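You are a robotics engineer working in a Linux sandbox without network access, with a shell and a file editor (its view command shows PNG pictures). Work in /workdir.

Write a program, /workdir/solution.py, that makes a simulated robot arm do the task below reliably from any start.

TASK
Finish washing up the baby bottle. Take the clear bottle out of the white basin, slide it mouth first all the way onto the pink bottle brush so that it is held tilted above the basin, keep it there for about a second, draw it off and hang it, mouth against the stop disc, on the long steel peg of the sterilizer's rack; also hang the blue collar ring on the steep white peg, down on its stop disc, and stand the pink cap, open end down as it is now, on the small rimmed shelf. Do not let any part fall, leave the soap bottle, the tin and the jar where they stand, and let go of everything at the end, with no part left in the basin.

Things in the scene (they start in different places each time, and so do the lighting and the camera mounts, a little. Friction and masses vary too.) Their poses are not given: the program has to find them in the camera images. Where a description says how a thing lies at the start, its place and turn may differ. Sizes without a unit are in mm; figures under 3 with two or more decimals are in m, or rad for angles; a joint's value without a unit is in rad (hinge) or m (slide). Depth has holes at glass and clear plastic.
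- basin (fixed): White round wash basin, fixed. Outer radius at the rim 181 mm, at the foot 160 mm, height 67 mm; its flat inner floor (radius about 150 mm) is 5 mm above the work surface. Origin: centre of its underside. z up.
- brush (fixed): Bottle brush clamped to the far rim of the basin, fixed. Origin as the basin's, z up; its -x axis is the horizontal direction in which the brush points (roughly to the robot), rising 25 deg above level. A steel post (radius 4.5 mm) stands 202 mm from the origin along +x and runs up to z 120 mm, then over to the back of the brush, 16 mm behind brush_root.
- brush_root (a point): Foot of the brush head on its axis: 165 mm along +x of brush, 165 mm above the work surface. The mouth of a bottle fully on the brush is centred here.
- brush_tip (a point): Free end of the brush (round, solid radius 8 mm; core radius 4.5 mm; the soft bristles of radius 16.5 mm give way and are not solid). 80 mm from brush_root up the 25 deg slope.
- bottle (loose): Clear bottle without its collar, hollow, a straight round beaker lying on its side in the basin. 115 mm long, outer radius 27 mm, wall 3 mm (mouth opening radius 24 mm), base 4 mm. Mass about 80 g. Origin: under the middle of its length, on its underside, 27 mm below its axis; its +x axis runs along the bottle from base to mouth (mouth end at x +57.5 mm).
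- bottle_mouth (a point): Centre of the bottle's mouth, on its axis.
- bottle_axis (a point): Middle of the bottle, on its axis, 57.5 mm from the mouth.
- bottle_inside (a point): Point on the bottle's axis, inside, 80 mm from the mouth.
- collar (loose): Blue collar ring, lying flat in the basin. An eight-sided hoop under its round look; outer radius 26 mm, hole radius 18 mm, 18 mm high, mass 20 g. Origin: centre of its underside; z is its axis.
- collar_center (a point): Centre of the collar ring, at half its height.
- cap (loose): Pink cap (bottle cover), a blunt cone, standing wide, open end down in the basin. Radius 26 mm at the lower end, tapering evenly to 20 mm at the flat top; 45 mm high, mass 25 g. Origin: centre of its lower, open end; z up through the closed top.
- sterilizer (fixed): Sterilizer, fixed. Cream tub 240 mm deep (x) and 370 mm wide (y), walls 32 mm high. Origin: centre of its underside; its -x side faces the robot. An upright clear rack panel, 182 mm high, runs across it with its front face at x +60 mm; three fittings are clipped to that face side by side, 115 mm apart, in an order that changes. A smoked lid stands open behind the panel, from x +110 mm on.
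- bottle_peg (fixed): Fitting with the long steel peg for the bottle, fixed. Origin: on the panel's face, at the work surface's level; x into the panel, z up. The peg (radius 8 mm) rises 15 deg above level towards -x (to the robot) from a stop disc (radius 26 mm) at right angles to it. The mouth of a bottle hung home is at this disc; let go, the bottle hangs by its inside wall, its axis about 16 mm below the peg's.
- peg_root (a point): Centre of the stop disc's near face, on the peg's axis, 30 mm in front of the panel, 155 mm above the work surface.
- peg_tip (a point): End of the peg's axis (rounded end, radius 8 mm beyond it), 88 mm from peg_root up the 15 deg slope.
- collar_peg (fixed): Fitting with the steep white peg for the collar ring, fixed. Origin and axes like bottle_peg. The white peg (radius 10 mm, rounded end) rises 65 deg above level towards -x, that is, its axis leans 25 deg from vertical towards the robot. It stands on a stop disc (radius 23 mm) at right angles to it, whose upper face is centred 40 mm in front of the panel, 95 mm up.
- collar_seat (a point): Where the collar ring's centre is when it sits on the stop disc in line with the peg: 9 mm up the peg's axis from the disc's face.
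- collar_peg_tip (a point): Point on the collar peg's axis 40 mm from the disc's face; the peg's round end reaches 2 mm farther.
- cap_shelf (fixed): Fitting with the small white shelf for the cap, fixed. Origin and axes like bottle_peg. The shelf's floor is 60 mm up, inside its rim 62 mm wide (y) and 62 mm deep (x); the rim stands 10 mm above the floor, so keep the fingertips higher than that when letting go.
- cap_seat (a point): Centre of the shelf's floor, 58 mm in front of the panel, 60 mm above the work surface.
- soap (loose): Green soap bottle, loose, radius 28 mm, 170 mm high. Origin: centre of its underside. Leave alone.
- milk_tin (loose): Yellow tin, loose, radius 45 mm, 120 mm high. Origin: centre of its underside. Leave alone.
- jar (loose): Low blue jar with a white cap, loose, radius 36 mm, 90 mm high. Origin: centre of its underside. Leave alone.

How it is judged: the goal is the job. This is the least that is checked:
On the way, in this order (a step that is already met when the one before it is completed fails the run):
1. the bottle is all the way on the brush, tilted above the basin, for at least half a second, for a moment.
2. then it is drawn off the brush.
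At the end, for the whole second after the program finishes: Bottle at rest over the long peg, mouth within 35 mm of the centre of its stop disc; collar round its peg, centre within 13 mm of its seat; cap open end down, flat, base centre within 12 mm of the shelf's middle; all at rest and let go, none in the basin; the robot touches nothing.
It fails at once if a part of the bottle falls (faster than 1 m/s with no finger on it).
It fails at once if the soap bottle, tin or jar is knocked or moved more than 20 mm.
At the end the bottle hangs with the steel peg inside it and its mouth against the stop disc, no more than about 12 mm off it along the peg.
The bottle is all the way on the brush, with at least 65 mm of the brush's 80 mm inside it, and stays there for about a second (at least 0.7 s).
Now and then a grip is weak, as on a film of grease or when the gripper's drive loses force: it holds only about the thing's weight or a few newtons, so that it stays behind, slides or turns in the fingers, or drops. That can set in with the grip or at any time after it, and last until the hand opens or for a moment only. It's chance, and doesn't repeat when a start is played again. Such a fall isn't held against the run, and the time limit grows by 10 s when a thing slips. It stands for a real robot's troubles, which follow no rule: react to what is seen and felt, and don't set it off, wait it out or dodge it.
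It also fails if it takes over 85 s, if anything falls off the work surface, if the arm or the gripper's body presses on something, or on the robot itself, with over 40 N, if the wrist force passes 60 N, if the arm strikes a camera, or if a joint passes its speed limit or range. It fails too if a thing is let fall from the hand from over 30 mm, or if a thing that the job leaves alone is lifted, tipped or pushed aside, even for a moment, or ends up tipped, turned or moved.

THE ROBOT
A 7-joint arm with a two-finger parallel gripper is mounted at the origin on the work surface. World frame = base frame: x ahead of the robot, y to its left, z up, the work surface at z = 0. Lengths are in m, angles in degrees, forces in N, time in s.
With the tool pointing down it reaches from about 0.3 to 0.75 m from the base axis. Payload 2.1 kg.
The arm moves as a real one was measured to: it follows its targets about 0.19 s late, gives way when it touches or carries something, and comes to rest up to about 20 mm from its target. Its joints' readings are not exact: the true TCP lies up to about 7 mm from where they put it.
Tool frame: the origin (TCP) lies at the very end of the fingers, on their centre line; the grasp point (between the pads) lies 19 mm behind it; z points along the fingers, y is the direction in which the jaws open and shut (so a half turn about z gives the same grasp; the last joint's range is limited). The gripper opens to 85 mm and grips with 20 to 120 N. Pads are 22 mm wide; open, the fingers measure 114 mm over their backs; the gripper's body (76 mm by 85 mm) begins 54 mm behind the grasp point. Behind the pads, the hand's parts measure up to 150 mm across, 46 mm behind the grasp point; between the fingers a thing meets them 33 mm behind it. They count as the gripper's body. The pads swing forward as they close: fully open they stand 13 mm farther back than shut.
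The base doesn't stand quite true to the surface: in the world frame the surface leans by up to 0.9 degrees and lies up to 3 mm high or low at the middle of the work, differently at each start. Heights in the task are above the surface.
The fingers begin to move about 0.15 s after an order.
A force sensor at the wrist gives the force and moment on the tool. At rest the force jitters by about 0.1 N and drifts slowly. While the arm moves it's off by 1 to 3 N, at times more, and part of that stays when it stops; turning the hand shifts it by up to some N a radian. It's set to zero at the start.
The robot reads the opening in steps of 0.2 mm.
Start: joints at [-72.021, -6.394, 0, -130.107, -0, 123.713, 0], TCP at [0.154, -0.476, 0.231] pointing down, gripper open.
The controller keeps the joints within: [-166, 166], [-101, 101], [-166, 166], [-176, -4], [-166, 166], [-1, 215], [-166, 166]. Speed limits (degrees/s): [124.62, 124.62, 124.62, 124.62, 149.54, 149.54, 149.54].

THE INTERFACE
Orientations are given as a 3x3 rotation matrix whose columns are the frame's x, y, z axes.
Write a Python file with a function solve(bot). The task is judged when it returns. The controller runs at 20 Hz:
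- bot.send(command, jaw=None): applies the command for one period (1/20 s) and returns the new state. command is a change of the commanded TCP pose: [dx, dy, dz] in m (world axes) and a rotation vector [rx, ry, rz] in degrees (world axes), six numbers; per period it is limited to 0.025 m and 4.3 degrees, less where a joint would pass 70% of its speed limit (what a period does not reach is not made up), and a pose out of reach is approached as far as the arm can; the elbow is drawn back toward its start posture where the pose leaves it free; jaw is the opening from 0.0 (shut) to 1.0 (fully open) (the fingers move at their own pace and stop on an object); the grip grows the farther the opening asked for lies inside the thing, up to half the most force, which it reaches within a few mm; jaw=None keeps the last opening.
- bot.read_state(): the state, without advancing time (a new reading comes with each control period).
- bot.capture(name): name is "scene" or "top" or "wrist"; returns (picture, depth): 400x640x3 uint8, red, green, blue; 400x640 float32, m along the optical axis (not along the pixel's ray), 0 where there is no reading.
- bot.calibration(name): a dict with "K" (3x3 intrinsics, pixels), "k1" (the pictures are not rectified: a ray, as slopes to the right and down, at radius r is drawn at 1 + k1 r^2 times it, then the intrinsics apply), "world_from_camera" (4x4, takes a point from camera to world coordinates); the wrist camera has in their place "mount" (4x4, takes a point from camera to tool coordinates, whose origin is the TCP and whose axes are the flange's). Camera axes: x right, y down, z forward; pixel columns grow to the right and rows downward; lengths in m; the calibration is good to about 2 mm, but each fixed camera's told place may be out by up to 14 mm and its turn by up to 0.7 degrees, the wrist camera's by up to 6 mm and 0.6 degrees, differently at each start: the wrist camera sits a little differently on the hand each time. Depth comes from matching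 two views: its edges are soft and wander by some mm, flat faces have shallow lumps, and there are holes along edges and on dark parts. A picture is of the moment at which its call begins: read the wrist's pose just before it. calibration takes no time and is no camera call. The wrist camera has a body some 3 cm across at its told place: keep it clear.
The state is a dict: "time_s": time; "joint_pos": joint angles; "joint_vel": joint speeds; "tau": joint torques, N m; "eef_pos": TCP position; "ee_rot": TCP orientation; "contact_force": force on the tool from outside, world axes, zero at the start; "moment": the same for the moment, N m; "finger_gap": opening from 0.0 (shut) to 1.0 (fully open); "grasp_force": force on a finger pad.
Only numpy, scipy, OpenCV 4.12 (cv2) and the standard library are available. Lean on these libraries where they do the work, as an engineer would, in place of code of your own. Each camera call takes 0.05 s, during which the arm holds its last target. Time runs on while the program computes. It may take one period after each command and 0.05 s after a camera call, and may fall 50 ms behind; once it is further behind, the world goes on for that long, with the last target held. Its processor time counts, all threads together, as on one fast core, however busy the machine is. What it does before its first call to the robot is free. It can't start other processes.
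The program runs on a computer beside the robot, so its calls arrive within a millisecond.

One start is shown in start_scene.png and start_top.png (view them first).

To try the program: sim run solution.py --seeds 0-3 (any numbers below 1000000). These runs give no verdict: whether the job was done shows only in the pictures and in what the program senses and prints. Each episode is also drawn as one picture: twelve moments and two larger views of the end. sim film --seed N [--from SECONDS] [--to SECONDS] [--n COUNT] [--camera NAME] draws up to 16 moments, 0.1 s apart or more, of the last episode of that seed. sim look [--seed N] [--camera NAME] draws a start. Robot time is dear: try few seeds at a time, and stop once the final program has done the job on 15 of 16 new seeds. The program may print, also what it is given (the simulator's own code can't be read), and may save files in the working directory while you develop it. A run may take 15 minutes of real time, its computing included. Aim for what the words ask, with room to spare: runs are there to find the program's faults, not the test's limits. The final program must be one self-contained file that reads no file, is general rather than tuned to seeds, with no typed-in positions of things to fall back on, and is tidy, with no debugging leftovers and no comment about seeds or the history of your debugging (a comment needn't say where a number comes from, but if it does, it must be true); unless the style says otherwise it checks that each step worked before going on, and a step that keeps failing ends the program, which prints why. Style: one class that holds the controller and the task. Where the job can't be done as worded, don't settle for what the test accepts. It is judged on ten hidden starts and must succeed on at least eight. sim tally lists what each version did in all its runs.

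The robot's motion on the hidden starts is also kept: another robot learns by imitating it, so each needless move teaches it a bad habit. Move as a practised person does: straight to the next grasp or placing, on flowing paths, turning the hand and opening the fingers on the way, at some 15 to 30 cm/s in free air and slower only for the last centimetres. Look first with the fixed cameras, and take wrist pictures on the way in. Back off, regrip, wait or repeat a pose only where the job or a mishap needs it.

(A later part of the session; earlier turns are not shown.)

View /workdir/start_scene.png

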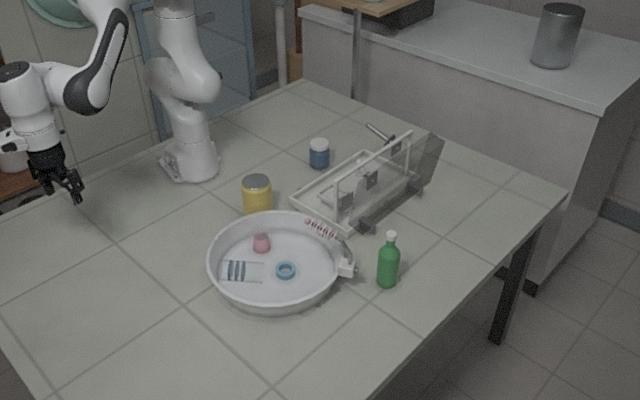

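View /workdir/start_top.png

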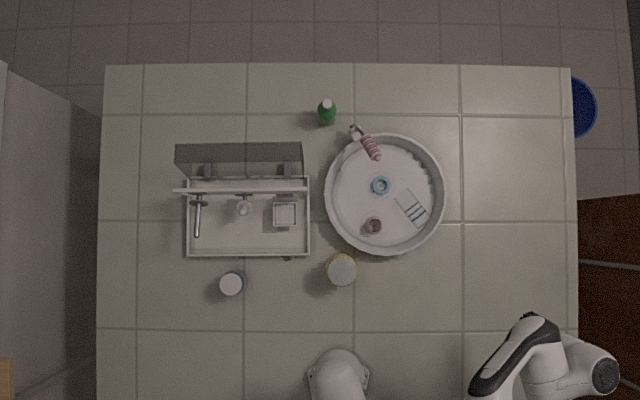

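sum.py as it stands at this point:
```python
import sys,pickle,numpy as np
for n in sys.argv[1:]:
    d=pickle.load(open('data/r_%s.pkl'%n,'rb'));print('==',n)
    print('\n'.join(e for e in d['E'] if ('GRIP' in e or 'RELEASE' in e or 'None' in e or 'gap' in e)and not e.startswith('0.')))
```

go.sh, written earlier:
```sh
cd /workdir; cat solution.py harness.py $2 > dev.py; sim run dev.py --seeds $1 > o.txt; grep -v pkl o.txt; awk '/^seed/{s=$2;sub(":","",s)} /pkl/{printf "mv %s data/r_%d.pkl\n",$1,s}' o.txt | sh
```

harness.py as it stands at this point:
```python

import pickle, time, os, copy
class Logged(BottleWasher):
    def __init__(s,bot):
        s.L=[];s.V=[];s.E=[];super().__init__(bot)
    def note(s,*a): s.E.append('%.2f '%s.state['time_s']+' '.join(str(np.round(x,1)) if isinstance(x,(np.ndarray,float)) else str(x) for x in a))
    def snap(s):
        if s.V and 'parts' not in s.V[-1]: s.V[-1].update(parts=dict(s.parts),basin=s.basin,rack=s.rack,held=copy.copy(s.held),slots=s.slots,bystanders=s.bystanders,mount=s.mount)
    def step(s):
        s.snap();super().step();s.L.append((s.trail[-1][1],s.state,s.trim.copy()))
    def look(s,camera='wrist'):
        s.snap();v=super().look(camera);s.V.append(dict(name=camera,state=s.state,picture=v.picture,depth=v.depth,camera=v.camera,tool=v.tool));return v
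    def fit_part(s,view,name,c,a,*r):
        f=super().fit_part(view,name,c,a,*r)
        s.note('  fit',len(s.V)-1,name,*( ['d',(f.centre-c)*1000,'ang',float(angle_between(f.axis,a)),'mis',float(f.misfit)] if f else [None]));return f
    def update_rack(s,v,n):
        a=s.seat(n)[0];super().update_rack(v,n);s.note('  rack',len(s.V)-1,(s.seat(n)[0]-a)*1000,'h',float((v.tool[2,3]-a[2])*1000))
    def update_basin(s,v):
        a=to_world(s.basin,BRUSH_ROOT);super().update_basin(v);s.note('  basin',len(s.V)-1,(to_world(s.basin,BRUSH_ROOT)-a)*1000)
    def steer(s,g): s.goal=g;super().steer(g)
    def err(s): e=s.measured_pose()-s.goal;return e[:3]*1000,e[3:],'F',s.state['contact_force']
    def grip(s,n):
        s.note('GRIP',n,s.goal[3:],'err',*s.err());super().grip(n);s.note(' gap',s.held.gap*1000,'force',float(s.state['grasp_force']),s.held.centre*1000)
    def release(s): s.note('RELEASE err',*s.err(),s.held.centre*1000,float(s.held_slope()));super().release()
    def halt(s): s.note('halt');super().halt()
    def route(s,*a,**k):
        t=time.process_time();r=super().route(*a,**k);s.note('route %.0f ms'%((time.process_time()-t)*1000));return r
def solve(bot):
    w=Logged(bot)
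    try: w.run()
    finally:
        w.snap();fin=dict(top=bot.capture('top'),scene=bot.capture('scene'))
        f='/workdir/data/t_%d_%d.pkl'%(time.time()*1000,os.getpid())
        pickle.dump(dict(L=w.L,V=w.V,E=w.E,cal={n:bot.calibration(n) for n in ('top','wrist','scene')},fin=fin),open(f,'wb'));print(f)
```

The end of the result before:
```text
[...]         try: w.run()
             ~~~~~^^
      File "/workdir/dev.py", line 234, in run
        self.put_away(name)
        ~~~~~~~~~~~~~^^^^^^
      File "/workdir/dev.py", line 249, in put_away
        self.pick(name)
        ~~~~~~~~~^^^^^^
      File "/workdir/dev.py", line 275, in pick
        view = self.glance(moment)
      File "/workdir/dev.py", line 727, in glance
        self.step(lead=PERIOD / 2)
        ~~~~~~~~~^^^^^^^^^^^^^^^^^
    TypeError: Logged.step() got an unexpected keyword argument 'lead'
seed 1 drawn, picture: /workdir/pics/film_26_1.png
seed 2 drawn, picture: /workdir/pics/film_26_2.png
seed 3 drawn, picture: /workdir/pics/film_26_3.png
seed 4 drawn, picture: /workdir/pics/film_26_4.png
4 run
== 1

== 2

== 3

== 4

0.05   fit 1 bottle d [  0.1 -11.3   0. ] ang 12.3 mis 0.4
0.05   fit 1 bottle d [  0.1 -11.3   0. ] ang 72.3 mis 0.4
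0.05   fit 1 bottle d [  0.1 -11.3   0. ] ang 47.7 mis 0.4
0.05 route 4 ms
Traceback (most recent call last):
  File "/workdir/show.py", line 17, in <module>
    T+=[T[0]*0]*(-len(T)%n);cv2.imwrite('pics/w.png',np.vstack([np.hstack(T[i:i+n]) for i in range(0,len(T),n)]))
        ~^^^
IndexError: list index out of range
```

```bash
cd /workdir; sed -i 's/def step(s):/def step(s,lead=0.):/; s/super().step();/super().step(lead);/' harness.py; sh go.sh 1-3; python3 sum.py 1 2 3;  python3 show.py 1; wc solution.py
```

View /workdir/pics/m.png

```text
seed 1: ran (31.36 s, 0.11 s of it while the program computed)
  peaks (forces smoothed over 0.04 s; joint_speed as a share of its limit): {'wrist_N': 15.86, 'joint_speed': 0.57}
  printed:
    Done: the bottle is brushed, and bottle, collar and cap are on the rack.
seed 2: ran (41.45 s, 0.35 s of it while the program computed)
  peaks (forces smoothed over 0.04 s; joint_speed as a share of its limit): {'wrist_N': 25.64, 'joint_speed': 0.65}
  printed:
    22.0 s, bottle: the fingers met something on the way down
    28.2 s, bottle: the fingers met something on the way down
    34.4 s, bottle: the fingers met something on the way down
    39.9 s, bottle: the hand ran into something
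    40.0 s, bottle: the hand ran into something
    Stopped: the bottle is not put away after 5 attempts (the hand ran into something).
seed 3: ran (27.07 s, 0.12 s of it while the program computed)
  peaks (forces smoothed over 0.04 s; joint_speed as a share of its limit): {'wrist_N': 9.41, 'joint_speed': 0.32}
  printed:
    17.4 s, cap: it stopped short of its seat
    19.4 s, cap: it stopped short of its seat
    21.5 s, cap: it stopped short of its seat
    23.6 s, cap: it stopped short of its seat
    25.6 s, cap: it stopped short of its seat
    Stopped: the cap is not put away after 5 attempts (it stopped short of its seat).
seed 1 drawn, picture: /workdir/pics/film_29_1.png
seed 2 drawn, picture: /workdir/pics/film_29_2.png
seed 3 drawn, picture: /workdir/pics/film_29_3.png
3 run
== 1
4.15 GRIP collar [38. -8.  0.] err [ 3.9 -3.9 -2.5] [ 0.7 -0.6 -0.4] F [ 0.3  3.3 -0.3]
4.55  gap 51.2 force 62.3 [-1.4 -0.  -8.3]
7.90 RELEASE err [-3.9 -1.5 -0.8] [-0.4 -0.2  0.2] F [-6.2  1.   8.4] [ 0.8  0.  -8.9] 95.3
11.60 GRIP cap [15.5  0.   0. ] err [ 2.8 -1.6 -3. ] [ 0.2 -0.3 -0.1] F [0.4 2.7 0. ]
12.00  gap 44.7 force 60.6 [-4.  -0.  -9.9]
15.35 RELEASE err [5.6 2.1 2.7] [-0.1 -0.6  0. ] F [-2.4  0.8  9.1] [ -1.3  -0.  -11.8] 90.1
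19.55 GRIP bottle [36.9 20.   0. ] err [ 5.5 -1.5 -2.6] [-0.3  0.5  0.1] F [-0.4  2.6  0.3]
19.90  gap 52.9 force 62.5 [  0.9  -0.  -16.5]
28.60 RELEASE err [-1.7  3.6 -3.1] [-0.7 -0.3  0.5] F [-4.6 -0.6  1.8] [  2.8  -0.  -14.8] -20.7
== 2
3.25 GRIP collar [17.9 -8.   0. ] err [ 1.4 -0.4  0.5] [ 0.9 -0.1  0.3] F [-0.3  0.5 -0.1]
3.65  gap 50.6 force 62.2 [-1.9 -0.  -7.2]
8.20 RELEASE err [1.  1.4 2.3] [-0.1 -0.  -0. ] F [-6.3 -1.8  8.3] [-0.2 -0.  -7.6] 97.9
13.20 GRIP cap [-34.7   0.    0. ] err [ 5.7 -1.7 -3.7] [-0.2 -0.1  0.4] F [ 0.   0.1 -0.1]
13.60  gap 45.2 force 60.7 [ -4.   0. -12.]
17.65 RELEASE err [6.3 3.  3. ] [ 0.1 -0.2 -0.2] F [-2.6 -0.4  5.1] [ -2.8  -0.  -14.7] 90.5
25.15   fit 17 bottle None
25.15   fit 17 bottle None
25.15   fit 17 bottle None
31.33   fit 21 bottle None
31.33   fit 21 bottle None
31.33   fit 21 bottle None
37.48   fit 25 bottle None
37.48   fit 25 bottle None
37.48   fit 25 bottle None
37.48   fit 25 bottle None
39.79   fit 27 bottle None
== 3
3.85 GRIP collar [15.4 -8.   0. ] err [ 4.3 -4.1 -1.1] [ 0.4 -0.3 -0.5] F [-1.  -0.2 -0.4]
4.25  gap 51.1 force 62.3 [-2.8 -0.  -7.4]
8.75 RELEASE err [0.6 1.4 2.8] [-0. -0. -0.] F [-4.7 -2.2  4.9] [-1.6  0.  -8.9] 99.1
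13.50 GRIP cap [17.9  0.   0. ] err [ 1.7 -1.2 -2.5] [ 0.  -0.2 -0. ] F [-0.7 -0.  -0.6]
13.90  gap 44.9 force 60.6 [-3.1 -0.  -9.8]
0.05   fit 1 bottle d [ 0.1 -0.   0. ] ang 36.7 mis 0.3
0.05   fit 1 bottle d [ 0.1 -0.1  0. ] ang 23.3 mis 0.3
0.05   fit 1 bottle d [ 0.1 -0.1  0. ] ang 83.3 mis 0.3
0.05 route 4 ms
2.15   basin 2 [  9.1 -23.8  -4. ]
2.15   fit 2 collar d [1.5 0.8 0. ] ang 0.0 mis 0.8
3.00   fit 3 collar d [2.9 2.1 0. ] ang 0.0 mis 0.7
4.15 GRIP collar [38. -8.  0.] err [ 3.9 -3.9 -2.5] [ 0.7 -0.6 -0.4] F [ 0.3  3.3 -0.3]
4.55  gap 51.2 force 62.3 [-1.4 -0.  -8.3]
4.55 route 2 ms
5.10   fit 4 collar d [1.6 1.2 0.8] ang 1.7 mis 1.1
6.40   rack 5 [0.5 8.1 0.6] h 53.2
6.40   fit 5 collar d [-0.4 -0.2  0. ] ang 1.1 mis 1.1
7.00   rack 6 [1.6 1.9 1.5] h 52.8
7.00   fit 6 collar d [ 0.8  0.2 -0.3] ang 2.3 mis 1.0
7.90 halt
7.90 RELEASE err [-3.9 -1.5 -0.8] [-0.4 -0.2  0.2] F [-6.2  1.   8.4] [ 0.8  0.  -8.9] 95.3
8.60   fit 7 collar d [-4.6 -1.6 -2.3] ang 0.1 mis 0.7
8.60 route 0 ms
9.80   basin 8 [-0.9 -4.   6.2]
9.80   fit 8 cap d [9.7 3.3 0. ] ang 0.0 mis 1.0
10.45   fit 9 cap d [-2.  -0.6  0. ] ang 0.0 mis 0.9
11.60 GRIP cap [15.5  0.   0. ] err [ 2.8 -1.6 -3. ] [ 0.2 -0.3 -0.1] F [0.4 2.7 0. ]
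12.00  gap 44.7 force 60.6 [-4.  -0.  -9.9]
12.00 route 6 ms
12.55   fit 10 cap d [2.6 0.7 1.8] ang 0.6 mis 0.4
13.95   rack 11 [-0.6 -3.1 -1. ] h 112.9
13.95   fit 11 cap d [0. 0. 0.] ang 0.2 mis 0.4
14.55   rack 12 [1.  1.7 1.6] h 77.5
14.55   fit 12 cap d [-0.  -0.   0.1] ang 0.1 mis 0.4
15.35 halt
15.35 RELEASE err [5.6 2.1 2.7] [-0.1 -0.6  0. ] F [-2.4  0.8  9.1] [ -1.3  -0.  -11.8] 90.1
16.05   fit 13 cap d [ 4.6  1.9 -0.6] ang 1.8 mis 0.5
16.05 route 4 ms
17.75   basin 14 [ 3.6 -2.1 -1.1]
17.75   fit 14 bottle d [4.4 6.4 0. ] ang 0.5 mis 0.3
18.40   fit 15 bottle d [0.4 1.6 0. ] ang 0.4 mis 0.4
19.55 GRIP bottle [36.9 20.   0. ] err [ 5.5 -1.5 -2.6] [-0.3  0.5  0.1] F [-0.4  2.6  0.3]
19.90  gap 52.9 force 62.5 [  0.9  -0.  -16.5]
19.90 route 7 ms
20.45   fit 16 bottle d [1.3 1.1 0.9] ang 2.1 mis 0.4
21.30   fit 17 bottle d [0.  0.  0.1] ang 0.1 mis 0.4
23.55   fit 18 bottle d [ 0.  0. -0.] ang 0.4 mis 0.4
23.90 route 0 ms
24.90   fit 19 bottle d [ 0.  0. -0.] ang 0.2 mis 0.4
26.75   rack 20 [ 1.6  1.  -0.7] h 59.6
26.75   fit 20 bottle d [-0.  -0.  -2.1] ang 2.1 mis 0.3
27.35   rack 21 [-0.2 -0.1  4.3] h 54.6
27.35   fit 21 bottle d [-0.  -0.   0.1] ang 0.0 mis 0.3
28.60 halt
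28.60 RELEASE err [-1.7  3.6 -3.1] [-0.7 -0.3  0.5] F [-4.6 -0.6  1.8] [  2.8  -0.  -14.8] -20.7
29.30   fit 22 bottle d [ 0.2  1.5 -7.4] ang 0.6 mis 0.2
 1156  6694 58499 solution.py
```

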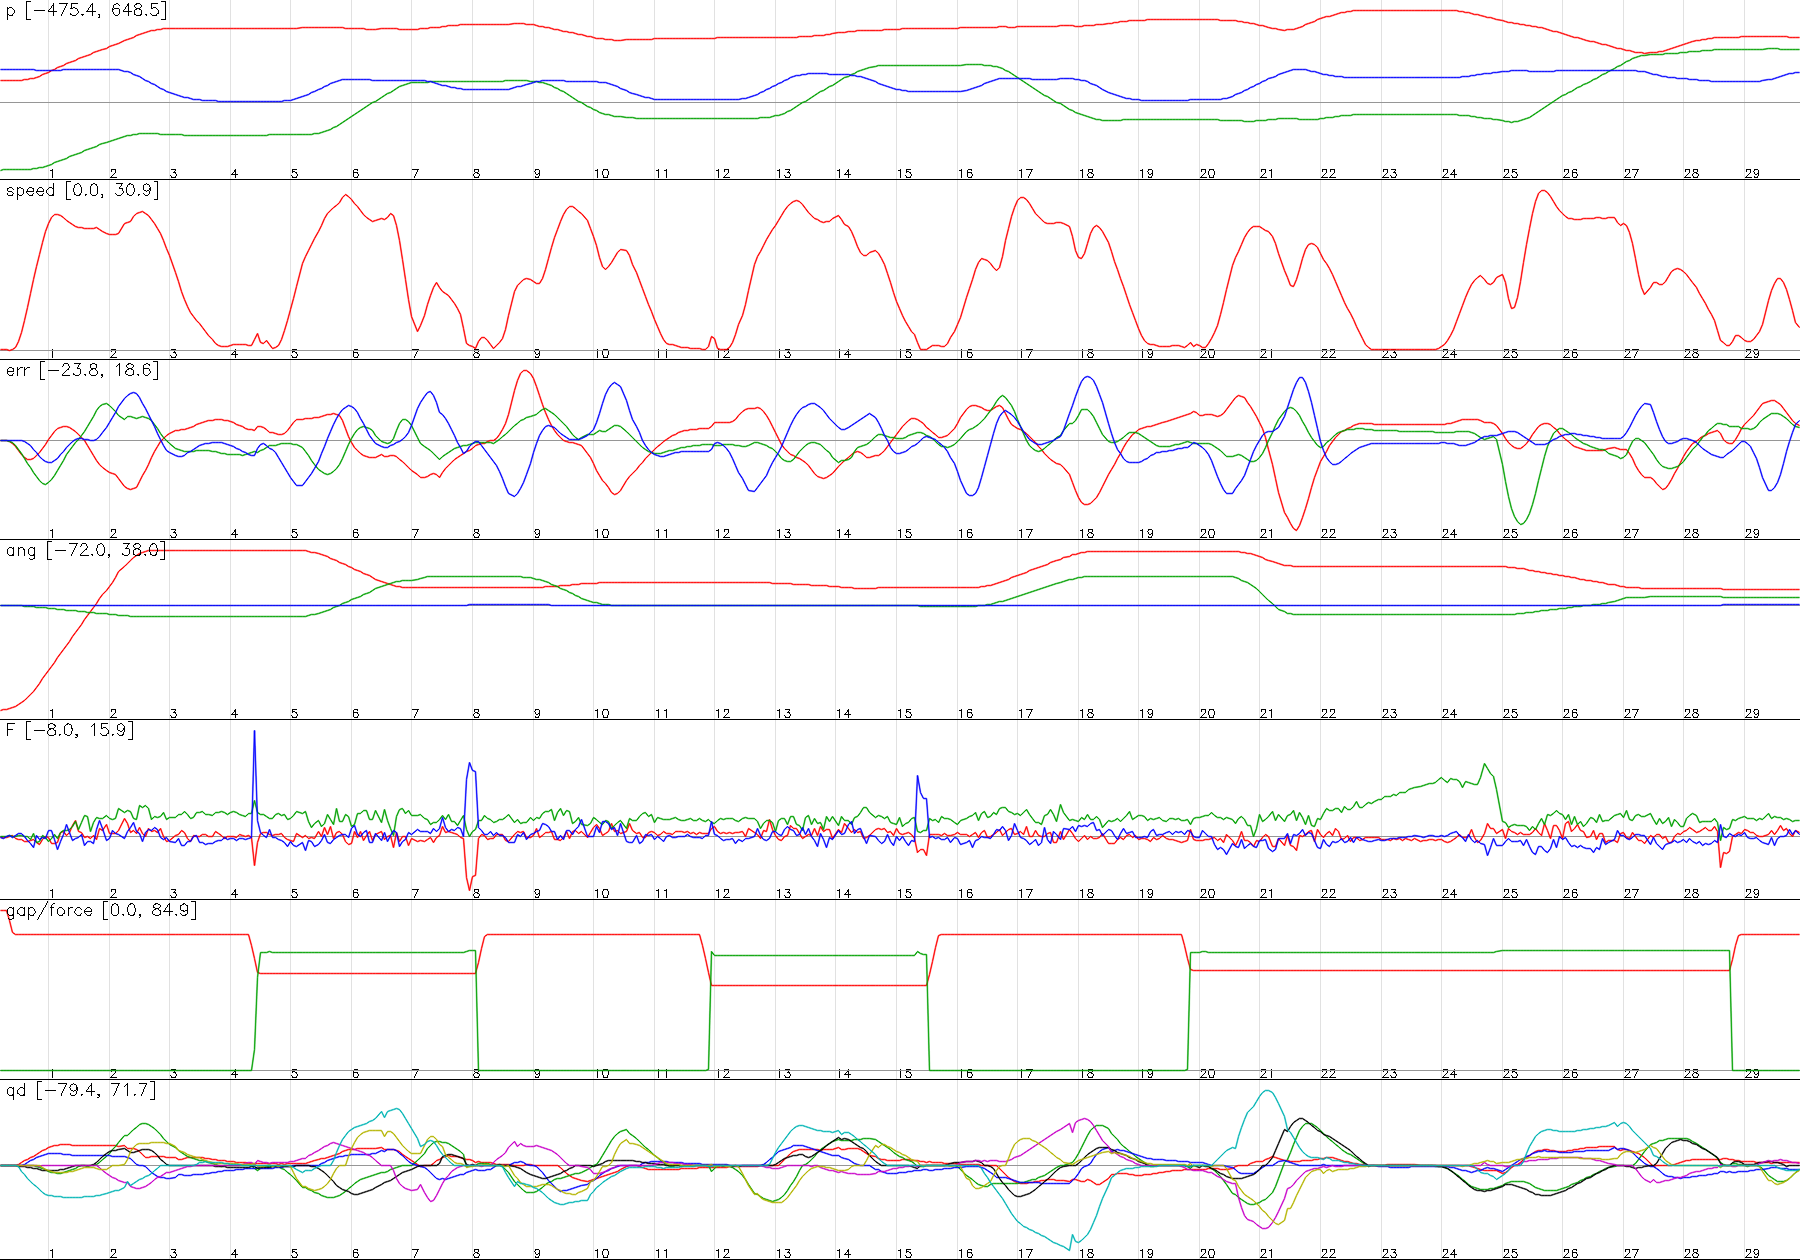

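```bash
cd /workdir; python3 show.py 1 2,8,14,16,17,18,19,21,22 >/dev/null; cp pics/w.png pics/w1.png; python3 show.py 3 | tail -40; cp pics/m.png pics/m3.png; python3 show.py 2 | tail -60
```

View /workdir/pics/w1.png

View /workdir/pics/m.png

View /workdir/pics/m3.png

```text
19.45 halt
19.70   fit 17 cap d [ 0.   0.  -1.4] ang 2.7 mis 0.4
19.70   fit 17 cap d [ 0.   0.  -1.4] ang 32.3 mis 0.4
19.70   fit 17 cap d [-1.  -0.3 -5.8] ang 43.4 mis 0.9
19.70   fit 17 cap d [ 0.4  0.1 10.6] ang 2.6 mis 0.4
19.70   fit 17 cap d [ 0.4  0.1 10.6] ang 32.3 mis 0.4
19.70   fit 17 cap d [-0.7 -0.2  6.2] ang 43.8 mis 1.0
19.70 route 4 ms
20.30   fit 18 cap d [-0.4 -0.1 -0.9] ang 1.2 mis 0.4
20.40   rack 19 [-0.1  0.9 -0.2] h 24.0
20.40   fit 19 cap d [0.2 0.1 1.5] ang 0.1 mis 0.5
20.85   rack 20 [ 0.  -0.4  0.2] h 48.3
20.85   fit 20 cap d [0.3 0.1 0.9] ang 0.0 mis 0.4
21.50 halt
21.75   fit 21 cap d [ 0.2  0.  -1.1] ang 0.2 mis 1.0
21.75   fit 21 cap d [ 0.2  0.  -1. ] ang 34.7 mis 1.0
21.75   fit 21 cap d [-4.8 -1.3 -8.7] ang 9.5 mis 1.8
21.75   fit 21 cap d [ 0.3  0.1 10.8] ang 0.8 mis 1.0
21.75   fit 21 cap d [ 0.1  0.  11.5] ang 35.0 mis 1.0
21.75   fit 21 cap d [-4.4 -1.2  1.9] ang 8.3 mis 1.8
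21.75 route 4 ms
22.35   fit 22 cap d [-0.4 -0.1 -1.1] ang 1.0 mis 0.4
22.45   rack 23 [-0.2  0.5 -0.1] h 27.3
22.45   fit 23 cap d [0.1 0.  1.5] ang 0.7 mis 0.5
22.90   rack 24 [ 0.4 -0.3  0.1] h 49.6
22.90   fit 24 cap d [0.2 0.1 0.6] ang 0.1 mis 0.3
23.55 halt
23.80   fit 25 cap d [ 0.  0. -1.] ang 0.5 mis 1.0
23.80   fit 25 cap d [ 0.1  0.  -0.5] ang 34.6 mis 1.0
23.80   fit 25 cap d [ -4.7  -1.3 -10.3] ang 7.5 mis 1.7
23.80   fit 25 cap d [0.1 0.  9.8] ang 3.0 mis 1.0
23.80   fit 25 cap d [ 0.2  0.1 11.1] ang 35.2 mis 1.0
23.80   fit 25 cap d [-4.6 -1.3  1.4] ang 7.1 mis 1.7
23.80 route 4 ms
24.40   fit 26 cap d [-0.4 -0.1 -1.4] ang 1.1 mis 0.4
24.50   rack 27 [-0.5  0.3 -0.1] h 27.8
24.50   fit 27 cap d [0.2 0.  1.1] ang 0.9 mis 0.5
24.95   rack 28 [ 0.5 -0.1  0. ] h 49.5
24.95   fit 28 cap d [0.2 0.  1. ] ang 0.6 mis 0.4
25.60 halt
16.05   fit 11 cap d [ 0.1 -0.   0.9] ang 0.1 mis 0.3
16.75   rack 12 [-0.2  2.   0.5] h 67.0
16.75   fit 12 cap d [-0. -0.  0.] ang 0.3 mis 0.3
17.65 halt
17.65 RELEASE err [6.3 3.  3. ] [ 0.1 -0.2 -0.2] F [-2.6 -0.4  5.1] [ -2.8  -0.  -14.7] 90.5
18.35   fit 13 cap d [ 4.6  1.8 -0.2] ang 2.4 mis 0.7
18.35 route 8 ms
20.00   basin 14 [1.  1.4 1.2]
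20.00   fit 14 bottle d [ 7.7 -1.1  0. ] ang 0.2 mis 1.3
20.85   fit 15 bottle d [-5.1  7.7  0. ] ang 0.3 mis 0.3
23.05   fit 16 bottle d [ 11.9 -19.4  -5.1] ang 8.9 mis 1.2
23.05 route 2 ms
25.15   fit 17 bottle d [  4.  -25.4   5.3] ang 97.8 mis 1.5
25.15   fit 17 bottle None
25.15   fit 17 bottle None
25.15   fit 17 bottle d [-18.5 -20.7   0. ] ang 38.3 mis 1.4
25.15   fit 17 bottle None
25.15   fit 17 bottle d [-52.8   6.9  14. ] ang 65.4 mis 1.8
25.15   fit 17 bottle d [-2.7  1.1  0. ] ang 57.1 mis 0.3
25.15   fit 17 bottle d [-2.7  1.1  0. ] ang 63.0 mis 0.3
25.15   fit 17 bottle d [-2.7  1.1  0. ] ang 3.0 mis 0.3
25.15   fit 17 bottle d [ 0.7 -0.7 -2.8] ang 1.1 mis 0.2
25.15 route 4 ms
26.13   basin 18 [-1.3 -1.8 -0.9]
26.13   fit 18 bottle d [0.1 1.5 0. ] ang 0.1 mis 0.4
27.03   fit 19 bottle d [ 12.3 -12.7   0. ] ang 0.8 mis 1.4
29.28   fit 20 bottle d [-9.2 13.4 -2.3] ang 0.9 mis 0.2
29.28 route 4 ms
31.33   fit 21 bottle None
31.33   fit 21 bottle None
31.33   fit 21 bottle d [-30.4  -8.2   0. ] ang 17.1 mis 1.6
31.33   fit 21 bottle d [-26.6 -58.    0. ] ang 41.0 mis 0.6
31.33   fit 21 bottle d [-68.  -79.8   0. ] ang 25.4 mis 1.1
31.33   fit 21 bottle None
31.33   fit 21 bottle d [-3.4  0.8  0. ] ang 57.1 mis 0.3
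31.33   fit 21 bottle d [-3.3  0.8  0. ] ang 62.9 mis 0.3
31.33   fit 21 bottle d [-3.3  0.8  0. ] ang 2.9 mis 0.3
31.33   fit 21 bottle d [ 0.6 -0.5 -3. ] ang 0.6 mis 0.2
31.33 route 4 ms
32.27   basin 22 [-0.  -0.3 -0.2]
32.27   fit 22 bottle d [-0.   1.3  0. ] ang 0.1 mis 0.4
33.23   fit 23 bottle d [ 12.4 -12.6   0. ] ang 0.6 mis 1.3
35.42   fit 24 bottle d [-8.4 12.2 -2.5] ang 1.2 mis 0.3
35.42 route 0 ms
37.48   fit 25 bottle d [  2.7 -37.8  12.8] ang 115.0 mis 1.1
37.48   fit 25 bottle None
37.48   fit 25 bottle None
37.48   fit 25 bottle None
37.48   fit 25 bottle d [-56.8 -11.9   0. ] ang 26.7 mis 0.7
37.48   fit 25 bottle d [-28.5 -19.8  37.4] ang 15.6 mis 0.9
37.48   fit 25 bottle d [-30.9  -8.1   0. ] ang 18.2 mis 1.6
37.48   fit 25 bottle d [-27.7 -54.8   0. ] ang 38.4 mis 0.5
37.48   fit 25 bottle d [-68.2 -80.1   0. ] ang 25.1 mis 1.0
37.48   fit 25 bottle None
37.48 route 4 ms
38.99   basin 26 [1.1 0.8 1.4]
38.99   fit 26 bottle d [19.  29.9  0.5] ang 4.1 mis 0.4
39.79   fit 27 bottle None
39.94 halt
39.99 halt
```

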